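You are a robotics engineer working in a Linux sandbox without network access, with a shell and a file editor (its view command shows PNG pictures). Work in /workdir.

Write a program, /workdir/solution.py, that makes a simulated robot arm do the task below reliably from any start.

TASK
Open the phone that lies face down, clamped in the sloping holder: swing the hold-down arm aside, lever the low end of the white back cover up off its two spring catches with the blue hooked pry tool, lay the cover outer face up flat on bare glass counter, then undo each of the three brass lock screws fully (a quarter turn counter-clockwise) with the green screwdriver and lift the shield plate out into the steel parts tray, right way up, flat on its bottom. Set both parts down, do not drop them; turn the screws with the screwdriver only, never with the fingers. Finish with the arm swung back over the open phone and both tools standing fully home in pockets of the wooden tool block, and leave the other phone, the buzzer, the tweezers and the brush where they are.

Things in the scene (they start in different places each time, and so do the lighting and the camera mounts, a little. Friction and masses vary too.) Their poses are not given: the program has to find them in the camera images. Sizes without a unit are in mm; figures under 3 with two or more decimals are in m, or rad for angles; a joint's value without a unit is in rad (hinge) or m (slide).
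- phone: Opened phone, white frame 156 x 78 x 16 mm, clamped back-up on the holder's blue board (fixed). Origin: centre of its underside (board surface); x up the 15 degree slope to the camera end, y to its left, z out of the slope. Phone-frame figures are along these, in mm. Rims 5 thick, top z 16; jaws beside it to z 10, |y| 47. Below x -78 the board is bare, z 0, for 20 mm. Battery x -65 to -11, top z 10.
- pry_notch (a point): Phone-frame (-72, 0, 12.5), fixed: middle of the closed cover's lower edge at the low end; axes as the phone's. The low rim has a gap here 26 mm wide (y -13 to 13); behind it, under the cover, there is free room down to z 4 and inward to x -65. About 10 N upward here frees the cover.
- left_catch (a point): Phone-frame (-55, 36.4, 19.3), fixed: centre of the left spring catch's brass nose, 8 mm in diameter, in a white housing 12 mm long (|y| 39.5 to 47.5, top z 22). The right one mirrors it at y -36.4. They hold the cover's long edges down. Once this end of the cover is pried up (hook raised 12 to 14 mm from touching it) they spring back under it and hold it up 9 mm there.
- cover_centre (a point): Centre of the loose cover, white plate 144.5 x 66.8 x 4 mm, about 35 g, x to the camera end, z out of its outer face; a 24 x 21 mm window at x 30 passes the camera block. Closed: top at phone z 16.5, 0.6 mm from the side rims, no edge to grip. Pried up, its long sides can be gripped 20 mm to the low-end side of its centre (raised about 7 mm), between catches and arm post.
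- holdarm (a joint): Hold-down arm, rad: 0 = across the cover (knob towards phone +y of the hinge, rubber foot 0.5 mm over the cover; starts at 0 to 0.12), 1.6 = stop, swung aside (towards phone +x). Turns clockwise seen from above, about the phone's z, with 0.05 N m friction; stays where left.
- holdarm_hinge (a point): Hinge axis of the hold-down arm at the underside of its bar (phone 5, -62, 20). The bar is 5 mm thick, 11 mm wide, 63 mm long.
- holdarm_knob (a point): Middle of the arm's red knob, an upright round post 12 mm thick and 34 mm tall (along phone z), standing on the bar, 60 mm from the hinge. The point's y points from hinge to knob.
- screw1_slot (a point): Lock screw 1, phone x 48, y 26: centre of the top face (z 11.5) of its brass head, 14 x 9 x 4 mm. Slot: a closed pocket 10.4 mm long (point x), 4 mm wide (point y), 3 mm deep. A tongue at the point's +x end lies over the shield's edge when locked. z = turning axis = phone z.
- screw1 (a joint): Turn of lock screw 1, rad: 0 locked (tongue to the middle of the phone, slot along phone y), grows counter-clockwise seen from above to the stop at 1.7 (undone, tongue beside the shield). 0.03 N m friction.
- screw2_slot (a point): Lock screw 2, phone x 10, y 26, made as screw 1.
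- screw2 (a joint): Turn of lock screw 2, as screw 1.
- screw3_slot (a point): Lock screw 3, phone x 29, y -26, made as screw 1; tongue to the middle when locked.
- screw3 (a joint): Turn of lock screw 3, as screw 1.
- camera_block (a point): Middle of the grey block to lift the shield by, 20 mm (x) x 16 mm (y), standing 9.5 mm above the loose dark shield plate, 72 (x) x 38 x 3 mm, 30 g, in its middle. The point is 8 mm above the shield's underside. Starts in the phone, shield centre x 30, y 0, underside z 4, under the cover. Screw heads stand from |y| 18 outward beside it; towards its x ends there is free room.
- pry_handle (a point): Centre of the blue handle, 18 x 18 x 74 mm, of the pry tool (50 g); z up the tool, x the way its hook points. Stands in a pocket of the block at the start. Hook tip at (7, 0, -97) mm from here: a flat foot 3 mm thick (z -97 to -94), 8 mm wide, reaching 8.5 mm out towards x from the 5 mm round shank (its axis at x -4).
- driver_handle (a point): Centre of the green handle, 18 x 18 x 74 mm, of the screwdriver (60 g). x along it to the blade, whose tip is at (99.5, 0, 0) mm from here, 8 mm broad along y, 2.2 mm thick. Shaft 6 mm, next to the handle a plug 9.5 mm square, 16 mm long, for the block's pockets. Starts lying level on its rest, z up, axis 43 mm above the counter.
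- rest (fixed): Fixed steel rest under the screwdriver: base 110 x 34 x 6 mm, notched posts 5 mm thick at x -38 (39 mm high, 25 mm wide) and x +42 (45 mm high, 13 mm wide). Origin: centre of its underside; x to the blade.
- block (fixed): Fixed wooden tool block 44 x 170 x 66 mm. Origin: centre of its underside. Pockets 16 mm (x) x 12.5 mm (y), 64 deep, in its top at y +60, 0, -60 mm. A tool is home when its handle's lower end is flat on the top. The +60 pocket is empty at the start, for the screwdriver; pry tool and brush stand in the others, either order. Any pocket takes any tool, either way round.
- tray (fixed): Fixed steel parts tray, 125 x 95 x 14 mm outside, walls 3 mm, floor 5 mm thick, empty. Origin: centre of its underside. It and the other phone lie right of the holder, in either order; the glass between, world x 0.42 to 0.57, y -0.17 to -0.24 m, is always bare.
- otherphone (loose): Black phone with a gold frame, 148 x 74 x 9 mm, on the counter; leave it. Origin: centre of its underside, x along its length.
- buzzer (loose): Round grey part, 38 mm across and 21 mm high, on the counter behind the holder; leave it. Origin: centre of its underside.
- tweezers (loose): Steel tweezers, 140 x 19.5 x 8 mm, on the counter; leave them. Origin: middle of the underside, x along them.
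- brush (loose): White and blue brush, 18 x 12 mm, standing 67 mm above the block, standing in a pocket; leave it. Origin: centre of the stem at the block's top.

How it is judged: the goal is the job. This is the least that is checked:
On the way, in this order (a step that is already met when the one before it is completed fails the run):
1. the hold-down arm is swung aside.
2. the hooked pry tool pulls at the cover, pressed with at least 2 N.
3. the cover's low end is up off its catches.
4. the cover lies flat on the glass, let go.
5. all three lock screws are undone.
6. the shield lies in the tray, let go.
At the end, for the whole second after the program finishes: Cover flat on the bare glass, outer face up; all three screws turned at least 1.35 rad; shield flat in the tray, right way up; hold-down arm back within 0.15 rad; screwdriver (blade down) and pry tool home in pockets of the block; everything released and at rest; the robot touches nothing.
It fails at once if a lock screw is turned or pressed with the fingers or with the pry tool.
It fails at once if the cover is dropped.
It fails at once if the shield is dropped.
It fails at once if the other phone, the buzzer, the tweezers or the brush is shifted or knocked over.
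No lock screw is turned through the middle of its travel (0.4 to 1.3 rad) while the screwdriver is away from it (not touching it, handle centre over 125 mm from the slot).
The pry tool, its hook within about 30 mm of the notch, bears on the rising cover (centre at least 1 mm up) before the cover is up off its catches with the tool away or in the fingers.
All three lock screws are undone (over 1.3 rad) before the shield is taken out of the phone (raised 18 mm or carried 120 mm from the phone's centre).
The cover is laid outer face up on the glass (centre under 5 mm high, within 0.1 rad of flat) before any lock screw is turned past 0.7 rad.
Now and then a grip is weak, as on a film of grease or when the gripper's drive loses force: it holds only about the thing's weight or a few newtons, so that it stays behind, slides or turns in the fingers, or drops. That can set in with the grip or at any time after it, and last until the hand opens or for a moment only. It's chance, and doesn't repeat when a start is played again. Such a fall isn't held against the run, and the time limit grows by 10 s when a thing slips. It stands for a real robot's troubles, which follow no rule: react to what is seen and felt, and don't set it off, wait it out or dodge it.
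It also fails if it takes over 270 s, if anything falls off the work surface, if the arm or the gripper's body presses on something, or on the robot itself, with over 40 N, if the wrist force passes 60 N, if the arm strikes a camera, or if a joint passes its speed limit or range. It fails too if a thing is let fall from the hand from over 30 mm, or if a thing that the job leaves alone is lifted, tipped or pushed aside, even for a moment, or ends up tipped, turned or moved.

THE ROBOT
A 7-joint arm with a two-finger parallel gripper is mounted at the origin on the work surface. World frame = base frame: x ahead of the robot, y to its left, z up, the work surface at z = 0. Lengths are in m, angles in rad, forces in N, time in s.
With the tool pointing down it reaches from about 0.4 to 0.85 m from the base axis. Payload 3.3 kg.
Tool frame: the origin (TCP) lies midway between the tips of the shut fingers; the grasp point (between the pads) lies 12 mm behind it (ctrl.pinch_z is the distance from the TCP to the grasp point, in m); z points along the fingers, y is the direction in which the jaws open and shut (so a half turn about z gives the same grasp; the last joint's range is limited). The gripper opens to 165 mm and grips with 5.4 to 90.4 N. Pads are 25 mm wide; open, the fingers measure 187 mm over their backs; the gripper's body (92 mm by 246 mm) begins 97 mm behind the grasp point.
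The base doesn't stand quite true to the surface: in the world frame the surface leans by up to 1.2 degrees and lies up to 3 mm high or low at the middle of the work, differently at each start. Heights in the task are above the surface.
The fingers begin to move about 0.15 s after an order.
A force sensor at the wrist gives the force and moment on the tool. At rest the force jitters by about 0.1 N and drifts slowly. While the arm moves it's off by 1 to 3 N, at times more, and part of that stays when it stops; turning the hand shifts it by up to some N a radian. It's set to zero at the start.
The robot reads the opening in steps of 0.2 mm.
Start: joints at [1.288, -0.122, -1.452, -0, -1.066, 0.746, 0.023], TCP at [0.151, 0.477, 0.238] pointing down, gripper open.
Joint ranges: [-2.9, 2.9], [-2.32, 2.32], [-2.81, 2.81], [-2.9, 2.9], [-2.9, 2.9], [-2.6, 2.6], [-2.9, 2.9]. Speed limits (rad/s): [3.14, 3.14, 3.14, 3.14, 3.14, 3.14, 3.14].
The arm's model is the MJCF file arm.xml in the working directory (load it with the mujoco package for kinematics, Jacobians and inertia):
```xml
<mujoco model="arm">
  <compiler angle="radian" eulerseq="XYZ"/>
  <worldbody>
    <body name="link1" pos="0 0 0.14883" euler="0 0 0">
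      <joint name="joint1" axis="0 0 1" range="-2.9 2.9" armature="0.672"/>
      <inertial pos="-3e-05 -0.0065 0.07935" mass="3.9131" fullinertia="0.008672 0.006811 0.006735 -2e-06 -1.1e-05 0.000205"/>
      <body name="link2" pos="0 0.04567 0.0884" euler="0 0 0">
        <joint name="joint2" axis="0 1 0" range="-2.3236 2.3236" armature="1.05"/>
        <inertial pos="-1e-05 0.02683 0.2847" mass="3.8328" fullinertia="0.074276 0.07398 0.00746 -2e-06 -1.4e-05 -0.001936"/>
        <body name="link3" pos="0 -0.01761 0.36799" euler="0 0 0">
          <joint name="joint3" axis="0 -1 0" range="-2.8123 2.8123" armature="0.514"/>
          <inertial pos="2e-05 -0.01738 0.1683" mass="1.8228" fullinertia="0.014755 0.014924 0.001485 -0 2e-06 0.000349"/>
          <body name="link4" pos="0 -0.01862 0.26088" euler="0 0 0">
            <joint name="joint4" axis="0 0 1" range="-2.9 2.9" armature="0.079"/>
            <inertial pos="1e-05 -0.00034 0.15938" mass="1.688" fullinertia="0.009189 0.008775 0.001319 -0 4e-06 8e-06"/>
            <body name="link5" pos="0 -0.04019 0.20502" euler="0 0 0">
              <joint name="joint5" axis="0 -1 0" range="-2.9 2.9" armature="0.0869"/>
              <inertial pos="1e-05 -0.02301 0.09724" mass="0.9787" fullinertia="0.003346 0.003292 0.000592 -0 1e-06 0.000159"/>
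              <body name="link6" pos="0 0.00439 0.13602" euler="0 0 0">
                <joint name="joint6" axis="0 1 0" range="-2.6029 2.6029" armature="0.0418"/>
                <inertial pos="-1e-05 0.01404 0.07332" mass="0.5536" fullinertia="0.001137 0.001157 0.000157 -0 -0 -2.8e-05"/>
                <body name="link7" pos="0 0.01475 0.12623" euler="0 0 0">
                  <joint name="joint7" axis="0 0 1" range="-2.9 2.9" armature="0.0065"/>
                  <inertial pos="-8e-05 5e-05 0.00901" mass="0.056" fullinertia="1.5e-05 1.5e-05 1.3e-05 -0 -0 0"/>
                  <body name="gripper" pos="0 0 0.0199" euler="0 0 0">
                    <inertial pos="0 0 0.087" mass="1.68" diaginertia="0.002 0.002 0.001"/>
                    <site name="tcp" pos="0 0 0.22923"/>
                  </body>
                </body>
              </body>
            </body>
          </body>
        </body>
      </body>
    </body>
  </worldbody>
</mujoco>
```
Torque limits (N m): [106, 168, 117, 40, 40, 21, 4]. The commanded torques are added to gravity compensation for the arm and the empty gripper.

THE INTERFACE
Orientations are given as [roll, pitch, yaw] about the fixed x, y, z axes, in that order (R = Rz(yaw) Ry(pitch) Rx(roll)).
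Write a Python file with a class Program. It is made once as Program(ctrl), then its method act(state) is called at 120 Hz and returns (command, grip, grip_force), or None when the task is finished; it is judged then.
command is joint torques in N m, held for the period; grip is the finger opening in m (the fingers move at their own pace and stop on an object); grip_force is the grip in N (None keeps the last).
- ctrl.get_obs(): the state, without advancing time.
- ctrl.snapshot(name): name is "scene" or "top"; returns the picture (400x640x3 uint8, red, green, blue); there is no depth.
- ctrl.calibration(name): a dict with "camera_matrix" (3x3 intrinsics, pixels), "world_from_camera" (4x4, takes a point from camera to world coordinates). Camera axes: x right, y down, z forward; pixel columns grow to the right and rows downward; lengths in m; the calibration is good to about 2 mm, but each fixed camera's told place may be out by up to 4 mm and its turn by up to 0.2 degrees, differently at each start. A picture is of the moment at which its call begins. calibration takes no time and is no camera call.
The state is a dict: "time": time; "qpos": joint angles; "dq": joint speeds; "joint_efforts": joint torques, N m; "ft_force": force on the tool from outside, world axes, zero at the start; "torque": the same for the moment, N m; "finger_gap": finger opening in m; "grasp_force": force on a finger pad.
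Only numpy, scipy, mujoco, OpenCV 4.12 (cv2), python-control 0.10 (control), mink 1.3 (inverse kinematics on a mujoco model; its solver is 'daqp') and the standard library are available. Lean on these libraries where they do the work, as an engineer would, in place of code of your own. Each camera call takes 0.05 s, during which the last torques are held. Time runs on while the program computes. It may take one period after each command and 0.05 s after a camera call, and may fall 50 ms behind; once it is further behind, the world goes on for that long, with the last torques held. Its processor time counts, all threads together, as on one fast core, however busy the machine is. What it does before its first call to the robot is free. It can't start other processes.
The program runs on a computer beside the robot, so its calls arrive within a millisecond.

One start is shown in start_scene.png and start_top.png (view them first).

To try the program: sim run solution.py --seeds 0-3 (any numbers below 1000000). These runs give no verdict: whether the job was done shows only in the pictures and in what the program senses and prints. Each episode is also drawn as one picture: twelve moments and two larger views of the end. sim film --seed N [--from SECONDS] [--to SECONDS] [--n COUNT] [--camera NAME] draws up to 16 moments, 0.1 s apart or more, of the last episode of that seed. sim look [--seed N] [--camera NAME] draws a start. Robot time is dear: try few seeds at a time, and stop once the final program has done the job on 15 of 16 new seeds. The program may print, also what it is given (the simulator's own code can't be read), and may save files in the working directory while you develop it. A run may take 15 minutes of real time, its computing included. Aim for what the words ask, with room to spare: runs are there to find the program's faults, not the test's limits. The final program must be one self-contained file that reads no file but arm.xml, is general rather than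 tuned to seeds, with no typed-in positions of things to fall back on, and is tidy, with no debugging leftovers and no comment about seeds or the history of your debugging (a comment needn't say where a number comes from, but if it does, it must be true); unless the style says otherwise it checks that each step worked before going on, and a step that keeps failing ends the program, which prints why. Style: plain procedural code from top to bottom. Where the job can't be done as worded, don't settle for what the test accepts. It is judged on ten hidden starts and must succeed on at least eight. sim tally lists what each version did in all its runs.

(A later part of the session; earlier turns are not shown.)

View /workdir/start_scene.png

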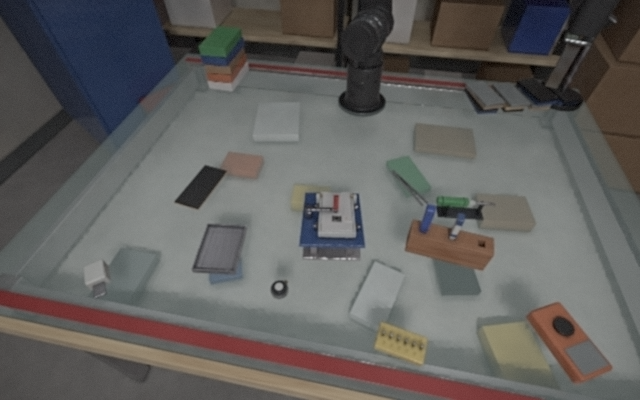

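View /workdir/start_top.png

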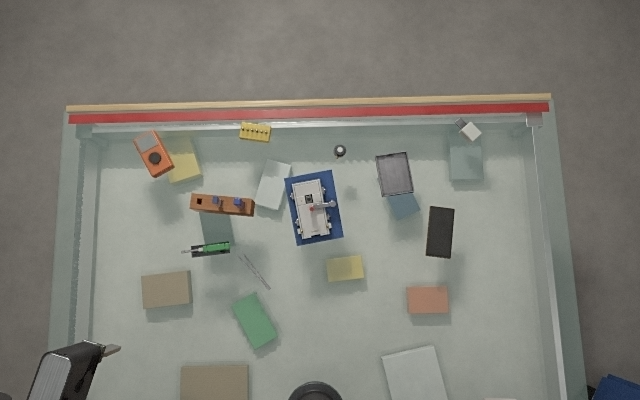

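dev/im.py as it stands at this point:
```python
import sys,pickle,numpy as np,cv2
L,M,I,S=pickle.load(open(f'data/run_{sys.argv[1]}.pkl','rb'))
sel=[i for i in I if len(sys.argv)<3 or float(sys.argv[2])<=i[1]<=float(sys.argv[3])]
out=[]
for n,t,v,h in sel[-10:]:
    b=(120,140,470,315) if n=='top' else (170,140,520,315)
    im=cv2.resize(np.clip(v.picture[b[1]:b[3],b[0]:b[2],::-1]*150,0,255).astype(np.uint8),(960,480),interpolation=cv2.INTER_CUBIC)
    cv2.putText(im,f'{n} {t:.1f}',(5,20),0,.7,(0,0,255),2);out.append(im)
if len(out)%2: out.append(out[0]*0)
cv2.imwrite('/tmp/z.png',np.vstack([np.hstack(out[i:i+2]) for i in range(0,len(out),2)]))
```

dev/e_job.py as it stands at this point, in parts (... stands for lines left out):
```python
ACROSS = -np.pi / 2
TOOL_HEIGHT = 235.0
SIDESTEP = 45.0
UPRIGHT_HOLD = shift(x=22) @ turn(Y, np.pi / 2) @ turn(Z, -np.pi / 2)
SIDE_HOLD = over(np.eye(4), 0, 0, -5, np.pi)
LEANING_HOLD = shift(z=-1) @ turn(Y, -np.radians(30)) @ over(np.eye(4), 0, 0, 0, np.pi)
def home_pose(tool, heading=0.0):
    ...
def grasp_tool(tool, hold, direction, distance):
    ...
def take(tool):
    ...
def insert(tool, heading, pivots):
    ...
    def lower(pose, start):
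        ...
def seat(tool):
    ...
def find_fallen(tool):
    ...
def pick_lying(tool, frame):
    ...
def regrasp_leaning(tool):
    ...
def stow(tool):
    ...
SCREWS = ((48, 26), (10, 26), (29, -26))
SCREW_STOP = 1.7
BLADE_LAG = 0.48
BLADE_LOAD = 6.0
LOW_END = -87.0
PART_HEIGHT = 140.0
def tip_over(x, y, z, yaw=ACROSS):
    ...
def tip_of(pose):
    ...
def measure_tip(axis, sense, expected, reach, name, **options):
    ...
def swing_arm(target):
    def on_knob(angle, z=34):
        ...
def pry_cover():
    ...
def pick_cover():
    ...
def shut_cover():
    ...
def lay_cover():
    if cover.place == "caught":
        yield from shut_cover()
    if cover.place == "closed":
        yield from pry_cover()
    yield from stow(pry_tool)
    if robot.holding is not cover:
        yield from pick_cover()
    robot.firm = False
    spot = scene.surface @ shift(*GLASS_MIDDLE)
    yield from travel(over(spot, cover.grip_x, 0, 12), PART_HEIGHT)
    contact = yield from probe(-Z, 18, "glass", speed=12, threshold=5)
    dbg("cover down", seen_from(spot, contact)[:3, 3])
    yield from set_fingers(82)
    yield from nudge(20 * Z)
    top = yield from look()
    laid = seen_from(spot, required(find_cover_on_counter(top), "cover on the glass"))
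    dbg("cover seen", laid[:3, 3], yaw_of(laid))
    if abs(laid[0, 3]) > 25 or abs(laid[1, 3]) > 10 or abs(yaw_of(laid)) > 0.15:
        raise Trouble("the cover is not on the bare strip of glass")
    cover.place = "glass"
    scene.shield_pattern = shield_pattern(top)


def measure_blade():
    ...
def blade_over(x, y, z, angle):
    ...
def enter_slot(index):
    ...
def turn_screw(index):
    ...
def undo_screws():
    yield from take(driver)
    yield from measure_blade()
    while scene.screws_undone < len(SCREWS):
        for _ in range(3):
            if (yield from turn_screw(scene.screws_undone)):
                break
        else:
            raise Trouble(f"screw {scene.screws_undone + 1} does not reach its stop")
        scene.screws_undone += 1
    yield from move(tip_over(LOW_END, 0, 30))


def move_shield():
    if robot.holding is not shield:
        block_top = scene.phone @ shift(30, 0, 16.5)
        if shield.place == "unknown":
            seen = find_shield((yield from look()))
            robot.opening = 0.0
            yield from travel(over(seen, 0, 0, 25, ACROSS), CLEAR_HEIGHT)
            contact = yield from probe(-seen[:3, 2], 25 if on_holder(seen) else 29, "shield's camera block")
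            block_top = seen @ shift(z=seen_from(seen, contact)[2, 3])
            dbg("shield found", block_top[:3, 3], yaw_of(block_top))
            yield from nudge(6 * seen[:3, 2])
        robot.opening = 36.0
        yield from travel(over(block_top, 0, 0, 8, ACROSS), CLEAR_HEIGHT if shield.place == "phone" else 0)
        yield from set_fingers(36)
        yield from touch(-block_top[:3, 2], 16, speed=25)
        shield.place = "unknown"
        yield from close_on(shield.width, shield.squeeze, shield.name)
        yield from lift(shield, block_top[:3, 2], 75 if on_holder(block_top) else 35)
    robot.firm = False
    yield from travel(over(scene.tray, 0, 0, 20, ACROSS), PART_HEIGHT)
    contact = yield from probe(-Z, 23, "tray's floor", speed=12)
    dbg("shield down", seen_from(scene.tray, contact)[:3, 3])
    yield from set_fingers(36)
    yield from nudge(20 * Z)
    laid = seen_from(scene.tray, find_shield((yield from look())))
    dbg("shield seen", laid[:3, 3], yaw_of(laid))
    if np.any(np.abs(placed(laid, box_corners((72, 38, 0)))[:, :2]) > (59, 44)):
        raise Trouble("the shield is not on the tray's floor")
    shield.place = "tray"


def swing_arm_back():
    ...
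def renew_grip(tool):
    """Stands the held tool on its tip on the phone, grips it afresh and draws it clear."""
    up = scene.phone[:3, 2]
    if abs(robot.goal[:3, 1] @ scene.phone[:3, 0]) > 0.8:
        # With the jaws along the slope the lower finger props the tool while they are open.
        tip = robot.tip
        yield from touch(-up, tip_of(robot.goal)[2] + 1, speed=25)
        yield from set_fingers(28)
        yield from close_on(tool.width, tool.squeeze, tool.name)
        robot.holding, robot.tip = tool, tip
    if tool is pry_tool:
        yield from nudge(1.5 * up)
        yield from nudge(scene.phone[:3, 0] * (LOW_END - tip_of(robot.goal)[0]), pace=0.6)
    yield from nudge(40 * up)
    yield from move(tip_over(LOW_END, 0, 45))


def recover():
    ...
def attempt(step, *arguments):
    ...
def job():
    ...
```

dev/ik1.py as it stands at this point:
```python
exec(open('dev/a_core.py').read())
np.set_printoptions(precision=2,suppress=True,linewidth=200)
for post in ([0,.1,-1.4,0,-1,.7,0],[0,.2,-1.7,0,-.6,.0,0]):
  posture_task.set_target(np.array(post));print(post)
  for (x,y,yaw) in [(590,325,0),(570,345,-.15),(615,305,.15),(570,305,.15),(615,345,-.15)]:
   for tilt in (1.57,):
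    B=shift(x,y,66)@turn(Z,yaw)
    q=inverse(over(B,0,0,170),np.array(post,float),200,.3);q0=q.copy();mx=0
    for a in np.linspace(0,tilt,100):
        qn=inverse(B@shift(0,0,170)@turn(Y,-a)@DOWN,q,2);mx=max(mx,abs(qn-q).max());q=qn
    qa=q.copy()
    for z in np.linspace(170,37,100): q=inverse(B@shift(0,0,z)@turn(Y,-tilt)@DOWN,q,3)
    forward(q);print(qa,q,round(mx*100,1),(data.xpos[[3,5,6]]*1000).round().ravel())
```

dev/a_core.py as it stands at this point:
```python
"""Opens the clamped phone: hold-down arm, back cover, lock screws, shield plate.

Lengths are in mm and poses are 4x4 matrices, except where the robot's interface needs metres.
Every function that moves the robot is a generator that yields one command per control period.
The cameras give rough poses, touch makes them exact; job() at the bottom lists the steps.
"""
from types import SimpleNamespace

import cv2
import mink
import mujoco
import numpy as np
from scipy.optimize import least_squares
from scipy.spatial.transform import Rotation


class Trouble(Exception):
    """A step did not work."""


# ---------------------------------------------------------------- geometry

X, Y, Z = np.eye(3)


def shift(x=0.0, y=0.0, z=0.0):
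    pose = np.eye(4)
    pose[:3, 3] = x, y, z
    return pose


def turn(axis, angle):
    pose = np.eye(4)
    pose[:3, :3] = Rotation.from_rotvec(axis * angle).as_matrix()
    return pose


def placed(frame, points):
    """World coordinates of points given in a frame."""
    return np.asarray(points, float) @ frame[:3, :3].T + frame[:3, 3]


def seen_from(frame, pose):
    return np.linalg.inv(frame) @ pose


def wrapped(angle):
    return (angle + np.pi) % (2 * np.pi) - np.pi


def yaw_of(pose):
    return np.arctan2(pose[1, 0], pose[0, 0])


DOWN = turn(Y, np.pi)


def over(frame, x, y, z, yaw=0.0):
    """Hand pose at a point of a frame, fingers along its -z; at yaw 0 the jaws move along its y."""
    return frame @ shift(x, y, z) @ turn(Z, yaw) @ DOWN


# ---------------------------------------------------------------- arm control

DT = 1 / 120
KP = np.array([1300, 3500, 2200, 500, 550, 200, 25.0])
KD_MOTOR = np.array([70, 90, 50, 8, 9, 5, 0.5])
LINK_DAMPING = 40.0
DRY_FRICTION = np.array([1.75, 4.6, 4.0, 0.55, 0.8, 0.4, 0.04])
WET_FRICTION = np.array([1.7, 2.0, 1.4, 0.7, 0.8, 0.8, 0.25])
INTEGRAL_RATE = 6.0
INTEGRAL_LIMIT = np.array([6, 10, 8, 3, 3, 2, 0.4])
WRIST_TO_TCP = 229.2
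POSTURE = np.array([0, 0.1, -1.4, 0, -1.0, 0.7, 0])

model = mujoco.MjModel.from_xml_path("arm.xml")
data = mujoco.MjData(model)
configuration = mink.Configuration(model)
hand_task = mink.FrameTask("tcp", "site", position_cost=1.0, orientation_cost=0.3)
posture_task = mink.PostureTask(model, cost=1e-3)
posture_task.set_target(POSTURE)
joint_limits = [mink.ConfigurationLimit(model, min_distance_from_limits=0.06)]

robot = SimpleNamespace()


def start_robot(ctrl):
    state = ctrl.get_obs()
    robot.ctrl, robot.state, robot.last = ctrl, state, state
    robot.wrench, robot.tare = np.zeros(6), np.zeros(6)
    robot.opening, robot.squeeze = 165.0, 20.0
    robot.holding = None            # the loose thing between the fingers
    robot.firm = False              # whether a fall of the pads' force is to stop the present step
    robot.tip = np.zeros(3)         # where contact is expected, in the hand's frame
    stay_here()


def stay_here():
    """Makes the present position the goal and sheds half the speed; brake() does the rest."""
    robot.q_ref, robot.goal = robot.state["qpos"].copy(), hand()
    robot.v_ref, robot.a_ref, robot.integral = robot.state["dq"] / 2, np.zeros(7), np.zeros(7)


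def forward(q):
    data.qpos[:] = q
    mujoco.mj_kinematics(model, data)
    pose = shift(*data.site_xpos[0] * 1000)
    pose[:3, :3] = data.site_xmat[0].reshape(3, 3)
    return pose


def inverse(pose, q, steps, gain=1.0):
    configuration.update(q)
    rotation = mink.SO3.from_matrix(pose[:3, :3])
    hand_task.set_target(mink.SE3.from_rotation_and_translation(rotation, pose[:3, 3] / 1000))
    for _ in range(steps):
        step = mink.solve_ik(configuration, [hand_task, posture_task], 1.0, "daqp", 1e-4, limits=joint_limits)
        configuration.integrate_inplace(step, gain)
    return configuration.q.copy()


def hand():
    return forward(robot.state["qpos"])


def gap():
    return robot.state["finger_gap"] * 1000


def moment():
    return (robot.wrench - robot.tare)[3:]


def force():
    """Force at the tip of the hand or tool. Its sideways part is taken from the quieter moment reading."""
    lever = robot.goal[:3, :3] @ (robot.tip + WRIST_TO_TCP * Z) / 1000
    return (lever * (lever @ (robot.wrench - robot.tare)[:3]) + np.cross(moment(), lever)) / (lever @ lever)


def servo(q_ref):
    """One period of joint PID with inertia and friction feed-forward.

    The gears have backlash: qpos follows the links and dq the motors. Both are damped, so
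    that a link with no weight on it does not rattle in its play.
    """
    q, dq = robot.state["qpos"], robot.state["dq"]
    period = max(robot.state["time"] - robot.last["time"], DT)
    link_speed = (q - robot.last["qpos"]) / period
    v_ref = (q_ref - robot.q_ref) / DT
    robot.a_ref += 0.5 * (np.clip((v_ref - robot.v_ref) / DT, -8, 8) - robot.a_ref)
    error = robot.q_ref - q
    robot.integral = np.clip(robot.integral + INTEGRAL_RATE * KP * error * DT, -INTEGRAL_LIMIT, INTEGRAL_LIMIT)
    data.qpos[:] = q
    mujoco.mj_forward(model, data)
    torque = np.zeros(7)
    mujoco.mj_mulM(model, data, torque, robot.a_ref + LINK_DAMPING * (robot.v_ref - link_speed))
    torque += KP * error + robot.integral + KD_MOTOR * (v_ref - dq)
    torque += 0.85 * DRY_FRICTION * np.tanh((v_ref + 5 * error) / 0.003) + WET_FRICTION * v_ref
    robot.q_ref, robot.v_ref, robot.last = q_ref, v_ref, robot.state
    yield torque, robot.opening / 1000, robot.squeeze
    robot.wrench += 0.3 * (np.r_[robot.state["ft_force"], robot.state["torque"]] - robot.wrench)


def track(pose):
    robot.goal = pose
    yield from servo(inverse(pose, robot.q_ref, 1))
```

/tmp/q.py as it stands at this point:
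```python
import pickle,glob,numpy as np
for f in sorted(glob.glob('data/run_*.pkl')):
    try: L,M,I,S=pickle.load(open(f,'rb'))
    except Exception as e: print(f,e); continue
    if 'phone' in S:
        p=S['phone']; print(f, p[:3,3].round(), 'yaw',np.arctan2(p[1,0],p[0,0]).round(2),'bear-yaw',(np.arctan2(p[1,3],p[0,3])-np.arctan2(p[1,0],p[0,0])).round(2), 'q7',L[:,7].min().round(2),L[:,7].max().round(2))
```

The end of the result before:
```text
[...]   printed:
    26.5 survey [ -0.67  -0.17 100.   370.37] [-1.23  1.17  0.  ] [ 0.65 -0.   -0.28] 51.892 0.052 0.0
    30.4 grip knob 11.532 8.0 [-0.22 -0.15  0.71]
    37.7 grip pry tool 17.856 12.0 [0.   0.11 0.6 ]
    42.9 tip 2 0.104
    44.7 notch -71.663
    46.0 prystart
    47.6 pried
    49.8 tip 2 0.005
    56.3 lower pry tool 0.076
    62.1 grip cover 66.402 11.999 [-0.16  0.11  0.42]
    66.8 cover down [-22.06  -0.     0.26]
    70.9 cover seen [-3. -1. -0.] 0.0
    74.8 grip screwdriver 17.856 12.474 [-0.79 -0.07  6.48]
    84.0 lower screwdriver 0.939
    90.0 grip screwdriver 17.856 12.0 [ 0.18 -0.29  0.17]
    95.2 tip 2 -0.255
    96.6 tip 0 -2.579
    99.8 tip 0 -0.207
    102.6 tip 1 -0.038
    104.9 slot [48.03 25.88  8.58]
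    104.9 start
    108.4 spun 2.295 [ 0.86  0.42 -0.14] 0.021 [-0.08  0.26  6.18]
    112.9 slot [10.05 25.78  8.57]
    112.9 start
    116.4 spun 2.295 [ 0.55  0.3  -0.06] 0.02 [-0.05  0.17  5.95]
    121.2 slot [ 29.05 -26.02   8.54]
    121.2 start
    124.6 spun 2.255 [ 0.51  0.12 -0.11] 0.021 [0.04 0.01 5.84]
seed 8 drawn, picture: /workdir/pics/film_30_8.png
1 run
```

```bash
cd /workdir && python - <<'E'
p='dev/e_job.py'; s=open(p).read()
s=s.replace("    yield from move(tip_over(LOW_END, 0, 30))\n","    yield from travel(tip_over(LOW_END, 0, 30), 0)\n")
s=s.replace("    yield from move(tip_over(LOW_END, 0, 45))\n","    yield from travel(tip_over(LOW_END, 0, 45), 0)\n")
s=s.replace('''    contact = yield from probe(-Z, 18, "glass", speed=12, threshold=5)
    dbg("cover down", seen_from(spot, contact)[:3, 3])''','''    yield from probe(-Z, 18, "glass", speed=12, threshold=5)
    dbg("cover down", seen_from(spot, hand())[:3, 3])''')
s=s.replace('''    contact = yield from probe(-Z, 23, "tray's floor", speed=12)
    dbg("shield down", seen_from(scene.tray, contact)[:3, 3])''','''    yield from probe(-Z, 23, "tray's floor", speed=12)
    dbg("shield down", seen_from(scene.tray, hand())[:3, 3])''')
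open(p,'w').write(s)
p='dev/a_core.py'; s=open(p).read()
s=s.replace('''    robot.goal = pose
    yield from servo(inverse(pose, robot.q_ref, 1))''','''    robot.goal = pose
    step = inverse(pose, robot.q_ref, 1) - robot.q_ref
    yield from servo(robot.q_ref + step / max(1.0, np.abs(step).max() / (TOP_SPEED * DT)))''')
s=s.replace("WRIST_TO_TCP = 229.2\n","TOP_SPEED = 2.4\nWRIST_TO_TCP = 229.2\n")
open(p,'w').write(s)
E
cat > /tmp/q.py <<'E'
import pickle,glob,numpy as np
for f in sorted(glob.glob('data/run_*.pkl')):
    L,M,I,S=pickle.load(open(f,'rb'))
    v=np.abs(np.diff(L[:,-7:],axis=0))*120
    print(f,v.max(0).round(2))
E
python /tmp/q.py
cat > dev/final.sh <<'E'
cat dev/{a_core,b_vision,c_motion,d_survey,e_job,z_main}.py | grep -v '^ *dbg(' > solution.py
E
bash dev/final.sh; grep -n dbg solution.py; python -m pyflakes solution.py; awk 'length>120' solution.py; python dev/im.py 14197 150 270
```

View /tmp/z.png

```text
data/run_11610.pkl [1.28 1.23 1.54 1.19 0.33 0.63 2.17]
data/run_14197.pkl [2.07 1.07 1.58 1.2  0.4  0.58 2.18]
data/run_64300.pkl [1.85 1.3  1.56 1.17 0.44 0.67 2.16]
data/run_65200.pkl [2.08 1.03 1.54 1.17 1.86 3.08 4.15]
data/run_6891.pkl [1.85 1.21 1.55 1.61 0.34 0.59 2.06]
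data/run_81798.pkl [1.85 1.25 1.14 0.08 0.31 0.63 2.06]
data/run_90153.pkl [1.34 1.3  1.22 0.07 0.31 0.69 2.03]
data/run_98661.pkl [1.35 1.32 1.26 1.98 0.36 0.73 2.64]
data/run_slip1.pkl [1.17 0.66 0.62 0.07 0.27 0.4  2.03]
    step = np.abs(sample(brightness, across + 0.7 * normals[:, None]) - sample(brightness, across - 0.7 * normals[:, None]))
```

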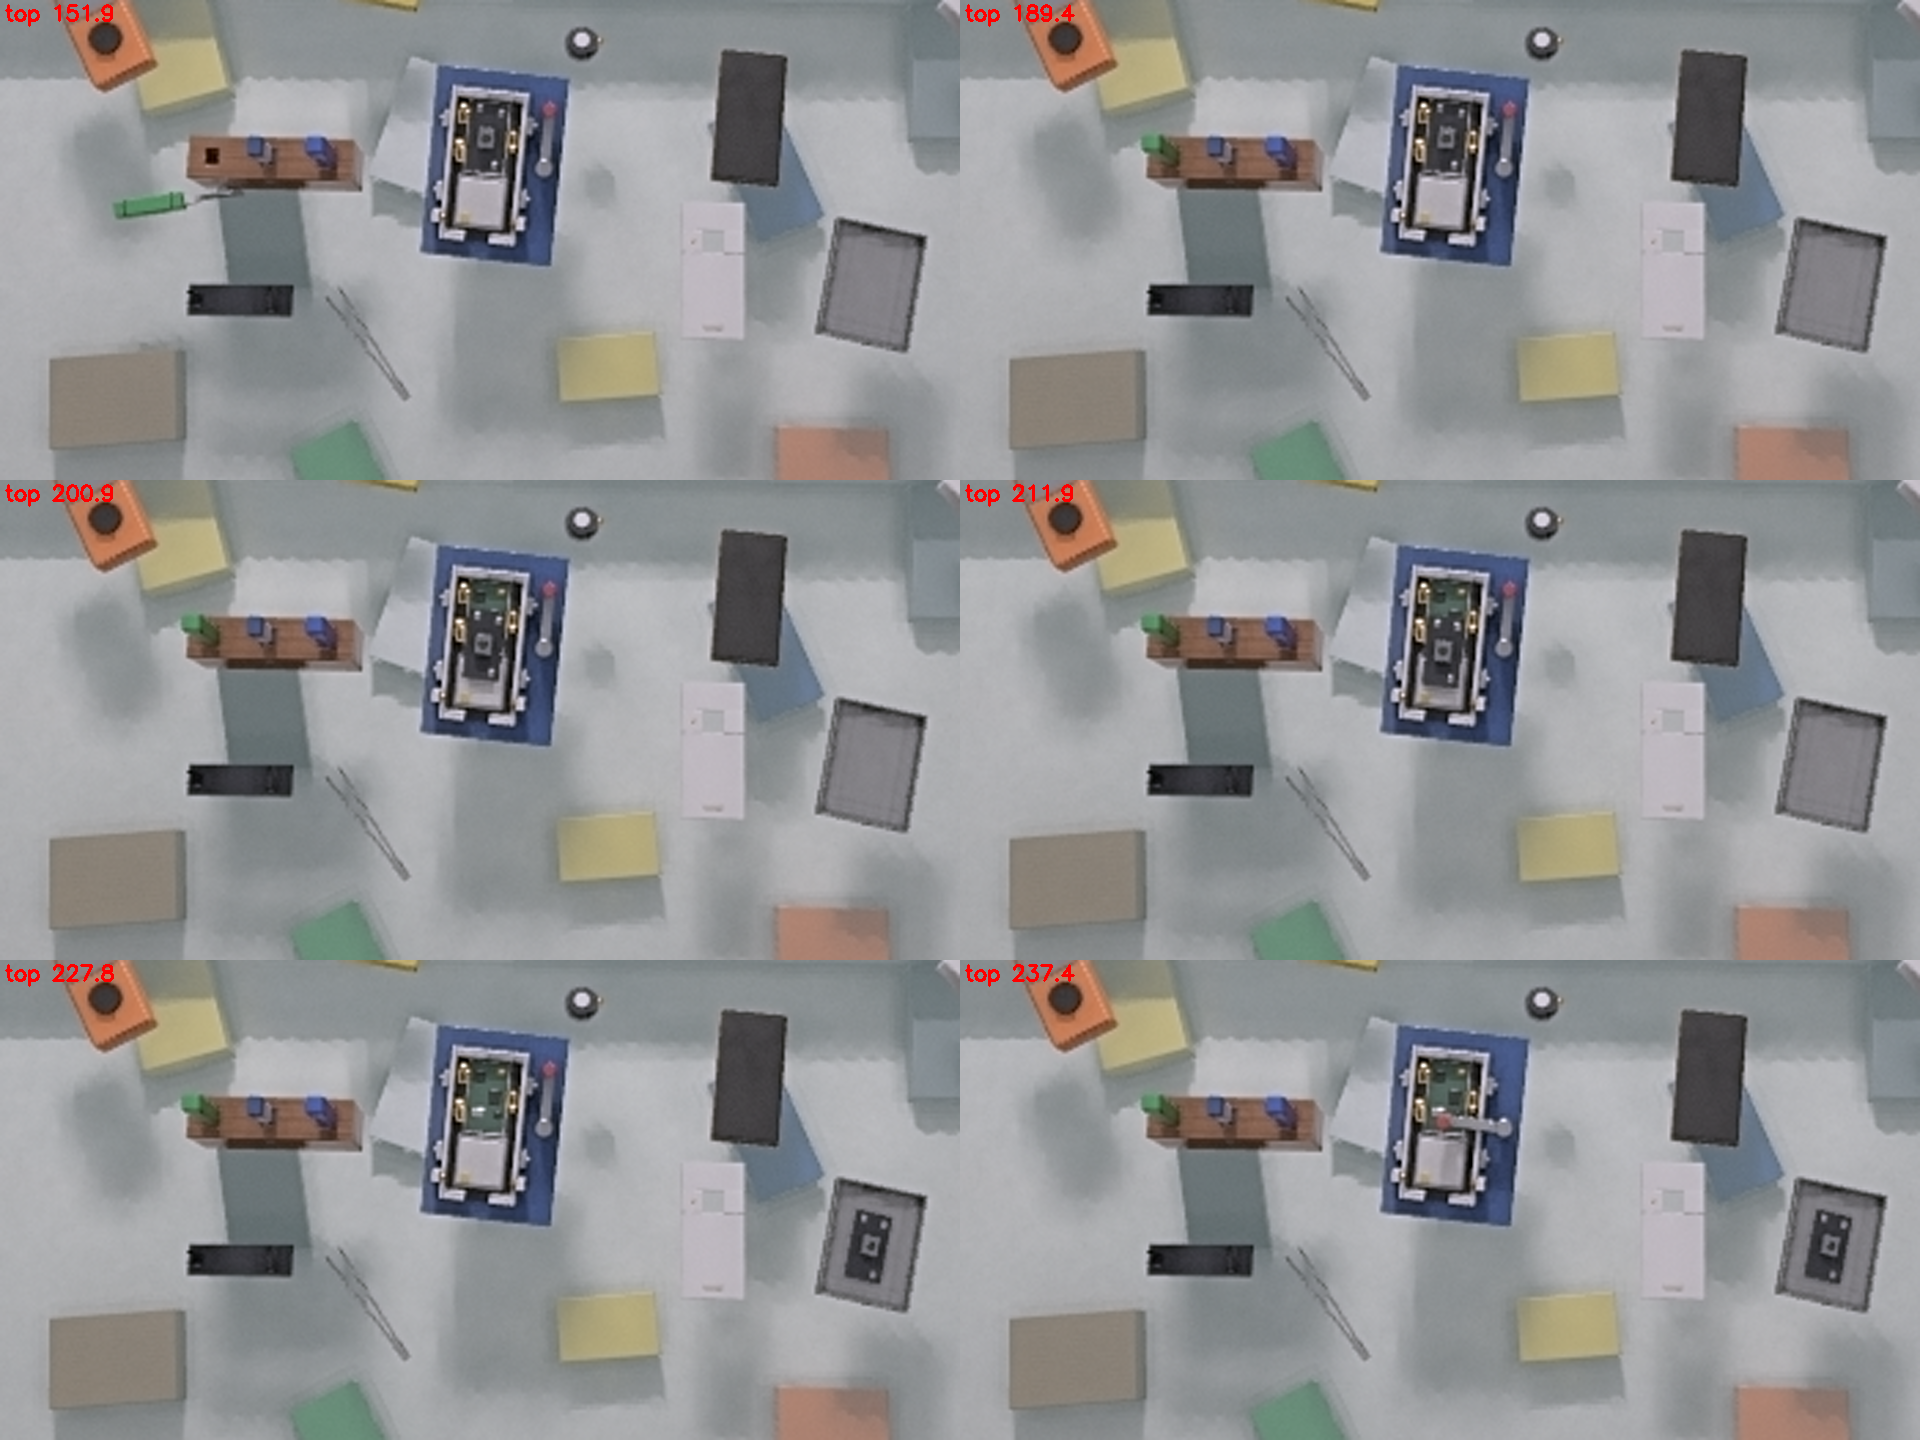

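```bash
cd /workdir && cat > /tmp/q.py <<'E'
import pickle,glob,numpy as np
np.set_printoptions(precision=1,suppress=True,linewidth=200)
L,M,I,S=pickle.load(open('data/run_14197.pkl','rb'))
print([(round(t,1),m) for t,m in M if t>170])
for t,m in M:
    if m=='grip' and 175<t<222:
        print('--',t)
        for tt in np.arange(t-0.3,t+2.2,0.12):
            r=L[np.searchsorted(L[:,0],tt)]; 
            print(round(tt,2),r[14:16],r[8:11],(np.linalg.inv(S['phone'])@np.r_[r[19:22],1])[:3])
L,M,I,S=pickle.load(open('data/run_65200.pkl','rb'))
v=np.abs(np.diff(L[:,-7:],axis=0))*120
i=np.where(v.max(1)>2.3)[0]; print(L[i,0],v[i].max(1)); print([(round(t,1),m) for t,m in M])
E
python /tmp/q.py
```

```text
[(178.2, 'lower'), (185.0, 'grip'), (189.4, 'shield score'), (193.8, 'shield found'), (196.3, 'grip'), (197.0, 'INJECT'), (200.9, 'shield score'), (205.0, 'shield found'), (207.4, 'grip'), (211.9, 'shield score'), (215.9, 'shield found'), (218.3, 'grip'), (223.4, 'shield down'), (227.8, 'shield score'), (227.8, 'shield seen'), (231.1, 'grip'), (237.4, 'arm seen')]
-- 184.975
184.68 [36.1  0. ] [-1.8 -1.1 -0.6] [30.   0.   8.5]
184.8 [21.6  0.4] [-1.3 -1.1 -0.6] [29.9  0.   8.5]
184.92 [19.9 12. ] [-2.  -0.8  0.3] [29.9 -0.   8.5]
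185.04 [19.9 11. ] [-2.1 -0.7 -0.2] [29.9 -0.   8.4]
185.16 [19.9  0.7] [-1.9 -0.7 -0.8] [29.8 -0.   8.4]
185.28 [19.9  0.7] [-0.2 -0.8 -0.8] [30.  -0.2  8.4]
185.4 [19.9  0.7] [-1.5 -0.3 -1.3] [30.  -0.4  8.4]
185.52 [19.9  0.7] [-1.7 -0.2 -0.8] [30.  -0.5  8.4]
185.64 [19.9  0.7] [-1.  -0.7 -1. ] [30.1 -0.5  8.4]
185.76 [19.9  0.7] [-1.2 -0.8 -1.1] [30.1 -0.4  8.4]
185.88 [19.9  0.7] [-1.2 -0.8 -0.9] [30.  -0.4  8.4]
186.0 [32.9  0. ] [-1.3 -0.7 -1. ] [30.  -0.3  8.4]
186.12 [35.7  0. ] [-1.2 -0.9 -1.1] [30.  -0.3  8.4]
186.24 [35.9  0. ] [-1.  -0.6 -1.1] [30.  -0.3  8.4]
186.36 [35.9  0. ] [-1.  -1.4 -2.6] [30.4 -0.1 10.8]
186.48 [35.9  0. ] [-2.4 -1.2 -1.4] [30.7  0.1 22.1]
186.6 [35.9  0. ] [-1.6 -1.4  0.7] [30.5  0.1 33. ]
186.72 [35.9  0. ] [-1.7 -0.7 -0.7] [30.2 -0.1 36.3]
186.84 [35.9  0. ] [-1.8 -0.7 -2.6] [30.3 -0.1 38.2]
186.96 [35.9  0. ] [-0.6 -1.3 -2.4] [33.7  0.2 50. ]
187.08 [35.9  0. ] [-2.3 -0.2 -1. ] [41.   0.7 75.8]
-- 196.2583
195.96 [36.1  0. ] [-1.3 -0.5 -1.5] [30.   0.1  8.5]
196.08 [21.6  0.5] [-0.8 -0.5 -1. ] [30.   0.1  8.6]
196.2 [19.9 12. ] [-1.6 -0.8 -1. ] [30.   0.1  8.6]
196.32 [19.5 35. ] [-1.7 -0.6 -0.9] [30.   0.1  8.6]
196.44 [19.5 35. ] [-1.8 -1.  -1.3] [30.   0.   8.6]
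196.56 [19.5 35. ] [-1.4 -0.6 -1.2] [30.1  0.   8.6]
196.68 [19.5 35. ] [-0.8 -1.1 -2.2] [30.3  0.  10.3]
196.8 [19.5 35. ] [-1.4 -0.6 -2.1] [29.8 -0.4 17.2]
196.92 [19.5 35. ] [-0.6 -0.  -1.5] [29.9 -0.6 29.8]
197.04 [19.5 35. ] [ 0.1 -1.1 -1.7] [30.  -0.4 44.4]
197.16 [19.5 35. ] [-0.9 -0.1 -1.5] [30.1 -0.2 60.1]
197.28 [20.6  0. ] [-1.7 -0.4  0.9] [30.2 -0.1 67.4]
197.4 [20.8  0. ] [-1.9 -0.4 -1.4] [29.9 -0.1 67.3]
197.52 [20.8  0. ] [-0.7 -0.4 -0.3] [30.1 -0.1 67.2]
197.64 [19.  0.] [-1.3 -0.3 -0.6] [29.7 -0.1 65.6]
197.76 [2. 0.] [-1.4 -0.5 -1.7] [29.8  0.1 63.9]
197.88 [0.4 0. ] [-1.4 -0.6 -1. ] [29.9  0.1 63.9]
198.0 [0.4 0. ] [-0.5 -0.5 -2.3] [30.1  0.1 64.7]
198.12 [0.4 0. ] [-2.1  0.6 -1.5] [30.2 -0.2 74.3]
198.24 [0.4 0. ] [-2.  -0.8 -0.1] [30.2 -0.3 86.2]
198.36 [0.4 0. ] [-1.7 -0.3 -0.3] [30.1 -0.2 91.4]
-- 207.4333
207.13 [36.1  0.1] [-1.6 -1.  -0.7] [ 1.9  0.1 13.9]
207.25 [21.6  0.1] [-0.6 -1.1 -0.9] [ 2.   0.1 13.9]
207.37 [19.9 11.9] [-1.3 -1.2 -1.1] [ 2.   0.1 13.9]
207.49 [19.7 19.6] [-1.9 -1.2  2.2] [ 2.2  0.1 14. ]
207.61 [19.9  2.3] [-1.4 -0.8 -1. ] [ 2.1  0.  13.9]
207.73 [19.9  2.2] [-1.  -0.8 -1.6] [ 2.1 -0.2 13.8]
207.85 [19.9  2.2] [-1.2 -0.5 -1. ] [ 2.1 -0.4 13.7]
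207.97 [19.9  2.2] [-1.6 -0.5 -0.4] [ 2.1 -0.4 13.7]
208.09 [19.5 35. ] [-1.5 -0.5 -1. ] [ 2.  -0.3 13.6]
208.21 [19.5 35. ] [-1.4 -0.6 -0.8] [ 2.  -0.3 13.6]
208.33 [19.5 35. ] [-1.6 -0.7 -0.7] [ 2.  -0.3 13.6]
208.45 [32.5  0.3] [-2.  -0.6 -1. ] [ 1.9 -0.3 13.6]
208.57 [35.3  0.1] [-1.1 -0.6 -1. ] [ 2.1 -0.3 13.6]
208.69 [35.5  0.1] [-0.8 -0.5 -1.2] [ 2.  -0.3 13.6]
208.81 [35.5  0. ] [-1. -1. -3.] [ 2.6 -0.  16.2]
208.93 [35.5  0. ] [-1.8 -0.4 -2.2] [ 2.7  0.2 27.5]
209.05 [35.5  0. ] [-1.6  0.2  0.3] [ 2.5  0.1 38.3]
209.17 [35.5  0. ] [-1.7 -1.3 -0.6] [ 2.2 -0.1 41.6]
209.29 [35.5  0. ] [-1.2 -0.7 -2.2] [ 2.4 -0.1 43.5]
209.41 [35.5  0. ] [-1.6 -0.3 -3.6] [ 5.7  0.2 55.3]
209.53 [35.5  0. ] [-1.6 -2.  -1.8] [13.   0.7 81. ]
-- 218.325
218.02 [36.1  0. ] [-1.3 -0.6 -1. ] [-4.   0.1 14.7]
218.14 [21.6  0.1] [-1.2 -0.8 -1. ] [-4.   0.1 14.7]
218.26 [19.9 11.9] [-1.4 -1.2 -1.1] [-4.   0.1 14.7]
218.38 [19.5 34.7] [-1.3 -1.  -1.4] [-3.9  0.  14.7]
218.5 [19.5 34.7] [-1.5 -1.  -0.9] [-3.9  0.  14.7]
218.62 [19.5 34.7] [-1.7 -0.9 -1. ] [-3.9  0.  14.7]
218.74 [19.5 34.7] [-1.5 -0.9 -1.2] [-3.7  0.  16.5]
218.86 [19.5 34.7] [-0.8  0.  -2. ] [-4.2 -0.4 23.3]
218.98 [19.5 34.7] [-1.4 -0.  -3.2] [-4.1 -0.5 35.9]
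219.1 [19.5 34.7] [-1.4 -0.3 -2.4] [-4.  -0.4 50.5]
219.23 [19.5 34.7] [-2.1 -0.7 -1.2] [-3.9 -0.2 66.2]
219.35 [19.5 34.7] [-2.2  0.4 -1.2] [-3.9 -0.1 78.3]
219.47 [19.5 34.7] [-2.1 -0.9 -0.8] [-4.  -0.1 86.1]
219.59 [19.5 34.7] [-1.1 -0.5 -1.6] [-4.  -0.2 89.3]
219.71 [19.5 34.7] [-0.6  0.  -1.6] [-4.  -0.1 89.5]
219.83 [19.5 34.7] [-0.8  0.7 -1.4] [-4.8 -5.7 90. ]
219.95 [19.5 34.7] [-0.8  1.9 -0.8] [ -7.  -25.9  91. ]
220.07 [19.5 34.7] [-0.3  2.6 -1.2] [-11.  -62.9  92.7]
220.19 [19.5 34.7] [ 0.1 -1.5 -0.9] [ -17.2 -118.9   95.4]
220.31 [19.5 34.7] [ 0.1 -1.9 -0.4] [ -24.2 -181.1   98.4]
220.43 [19.5 34.7] [-1.  -2.5 -1.9] [ -32.2 -250.3  101.9]
[72.4] [4.2]
[(26.6, 'survey'), (30.5, 'grip'), (37.5, 'grip'), (42.3, 'tip'), (44.2, 'notch'), (44.6, 'prystart'), (46.3, 'under'), (48.2, 'pried'), (50.5, 'tip'), (56.7, 'lower'), (62.1, 'grip'), (62.7, 'INJECT'), (71.2, 'grip'), (75.4, 'cover down'), (79.5, 'cover seen'), (83.2, 'grip'), (88.3, 'grip'), (97.0, 'lower'), (103.0, 'grip'), (107.3, 'grip'), (112.2, 'tip'), (113.8, 'tip'), (116.7, 'tip'), (118.9, 'slot'), (118.9, 'start'), (122.4, 'spun'), (127.0, 'slot'), (127.0, 'start'), (130.4, 'spun'), (135.0, 'slot'), (135.0, 'start'), (138.5, 'spun'), (147.6, 'lower'), (153.0, 'grip'), (154.6, 'INJECT'), (159.2, 'shield score'), (164.3, 'shield found'), (166.8, 'grip'), (170.6, 'shield down'), (175.0, 'shield score'), (175.0, 'shield seen'), (178.4, 'grip'), (184.6, 'arm seen')]
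```

```bash
cd /workdir && cat dev/st.py; python dev/st.py 14197 6891 65200 90153 64300 81798 11610 98661; cat > /tmp/q.py <<'E'
import pickle,numpy as np,cv2
np.set_printoptions(precision=1,suppress=True,linewidth=200)
img=np.full((800,1200,3),255,np.uint8)
for k,n in enumerate([14197,90153,81798,11610]):
    L,M,I,S=pickle.load(open(f'data/run_{n}.pkl','rb'))
    t0=[t for t,m in M if m=='prystart'][-1];t1=[t for t,m in M if m=='pried'][-1]
    s=(L[:,0]>t0-.3)&(L[:,0]<t1+.5); R=L[s]
    F=(R[:,8:11]-R[:20,8:11].mean(0))@S['phone'][:3,:3]
    z=(R[:,19:22]-R[0,19:22])@S['phone'][:3,2]
    ox,oy=(k%2)*600,(k//2)*400+150
    for v in range(-5,3): cv2.line(img,(ox,oy-v*40),(ox+590,oy-v*40),(0,0,0) if v==0 else (220,220,220))
    for y,c in ((F[:,2]*40,(255,0,0)),(F[:,0]*40,(0,0,255)),(z*10,(0,160,0))):
        cv2.polylines(img,[np.c_[ox+np.linspace(0,590,len(y)),oy-y].astype(np.int32)],False,c)
cv2.imwrite('/tmp/p.png',img)
E
python /tmp/q.py
```

View /tmp/p.png

```text
import pickle,sys,numpy as np
from scipy.ndimage import uniform_filter1d as uf
for n in sys.argv[1:]:
    L,M,I,S=pickle.load(open(f'data/run_{n}.pkl','rb'));R=S['phone'][:3,:3]
    for b in [t for t,l in M if l=='pried']:
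        a=max(t for t,l in M if l=='prystart' and t<b)
        s=L[(L[:,0]>a)&(L[:,0]<b)];f=uf((s[:,8:11]-s[:12,8:11].mean(0))@R,5,axis=0);print(n,'pull peak %.1f, >2N for %.2f s; total peak %.1f'%((-f[:,2]).max(),(-f[:,2]>2).sum()/120,np.linalg.norm(f,axis=1).max()))
14197 pull peak 3.0, >2N for 0.11 s; total peak 3.1
6891 pull peak 2.9, >2N for 0.10 s; total peak 2.9
6891 pull peak 3.0, >2N for 0.13 s; total peak 3.0
65200 pull peak 2.9, >2N for 0.61 s; total peak 4.8
90153 pull peak 2.6, >2N for 0.33 s; total peak 4.2
64300 pull peak 2.7, >2N for 0.17 s; total peak 2.7
81798 pull peak 3.1, >2N for 0.16 s; total peak 3.1
Traceback (most recent call last):
  File "/workdir/dev/st.py", line 6, in <module>
    a=max(t for t,l in M if l=='prystart' and t<b)
ValueError: max() iterable argument is empty
Traceback (most recent call last):
  File "/tmp/q.py", line 6, in <module>
    t0=[t for t,m in M if m=='prystart'][-1];t1=[t for t,m in M if m=='pried'][-1]
       ~~~~~~~~~~~~~~~~~~~~~~~~~~~~~~~~~^^^^
IndexError: list index out of range
```

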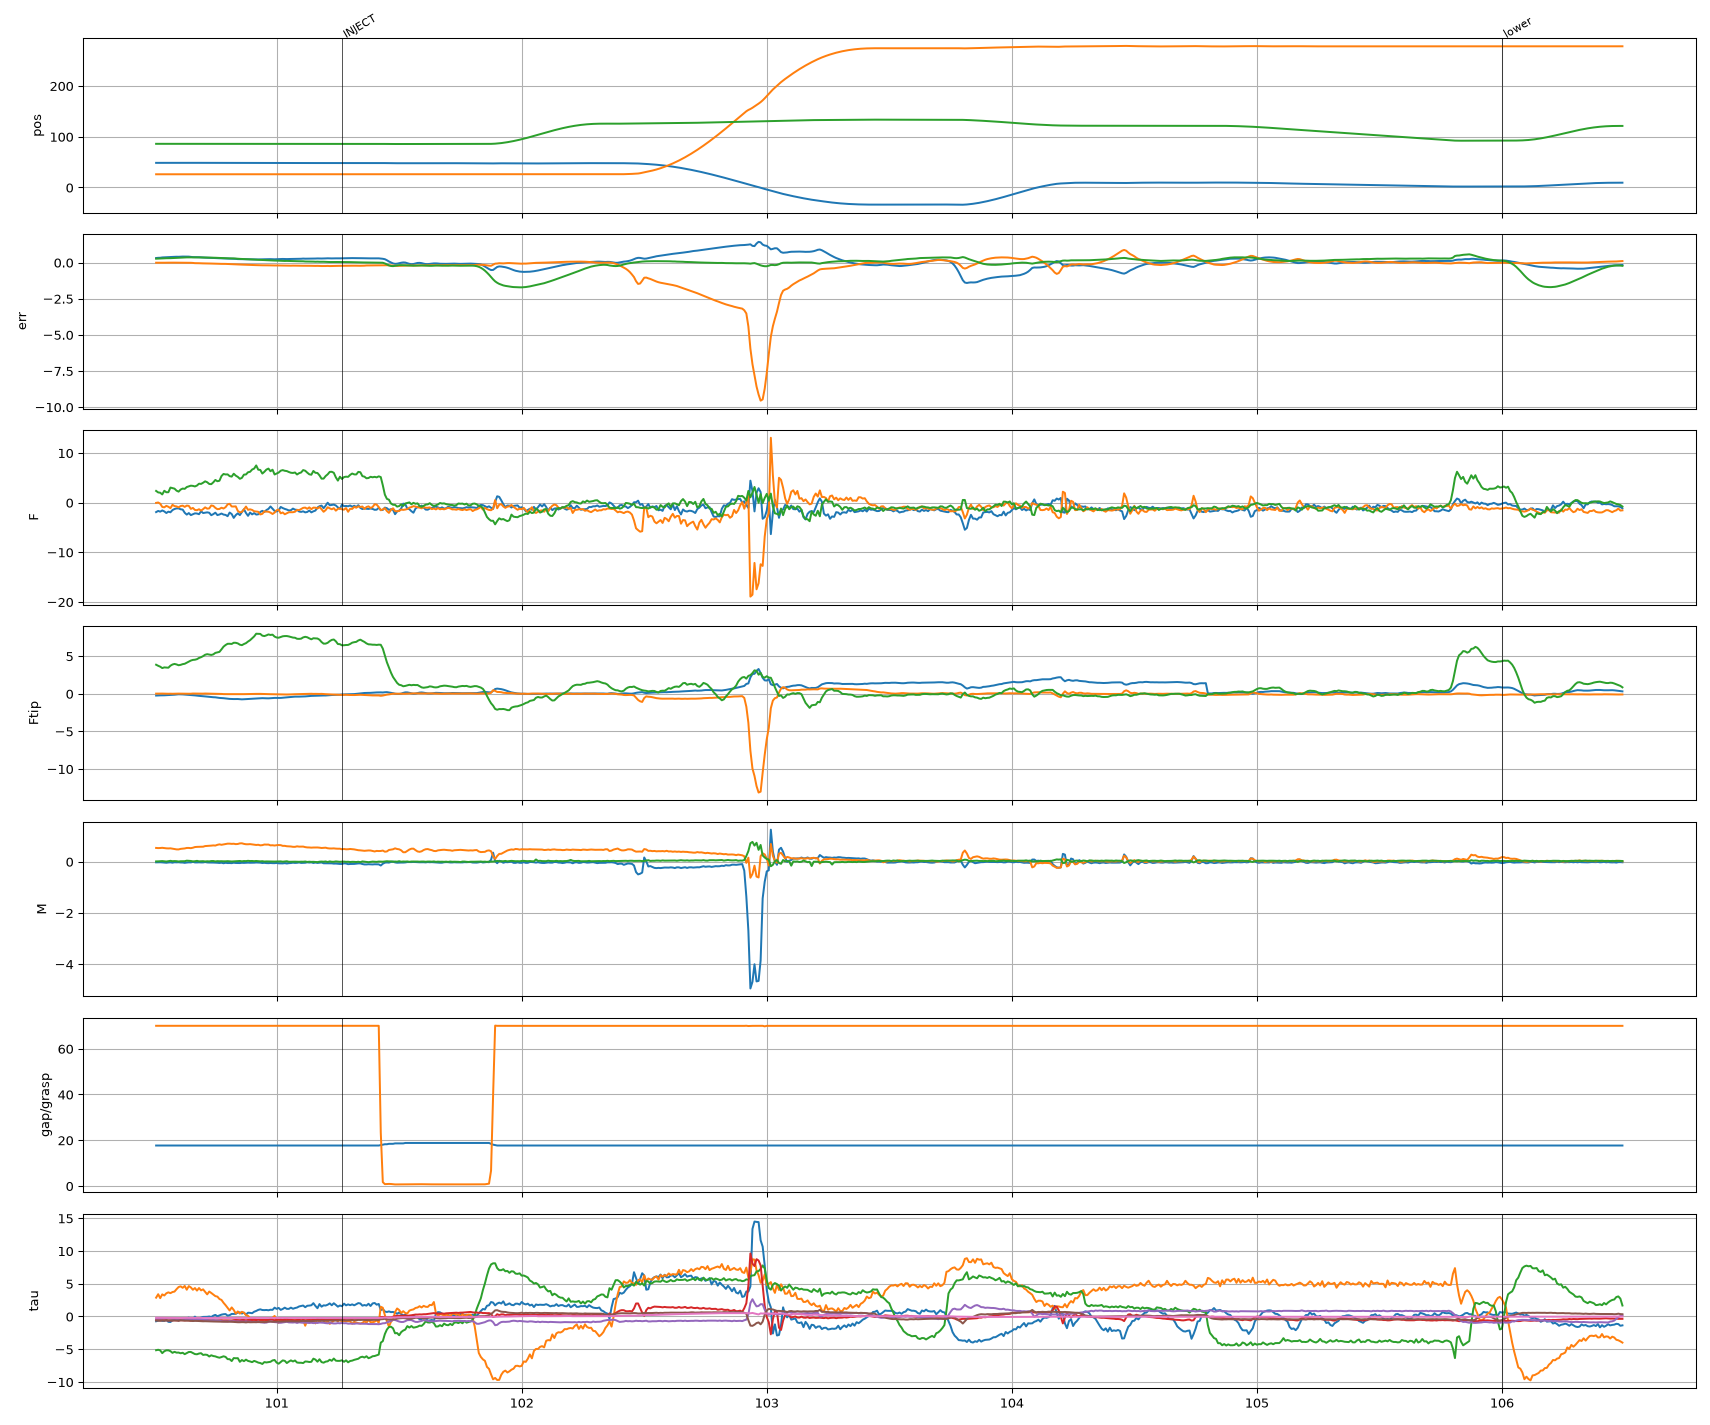

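```bash
cd /workdir && sed -i 's/\[14197,90153,81798,11610\]/[14197,6891,81798,64300]/' /tmp/q.py && python /tmp/q.py
```

View /tmp/p.png

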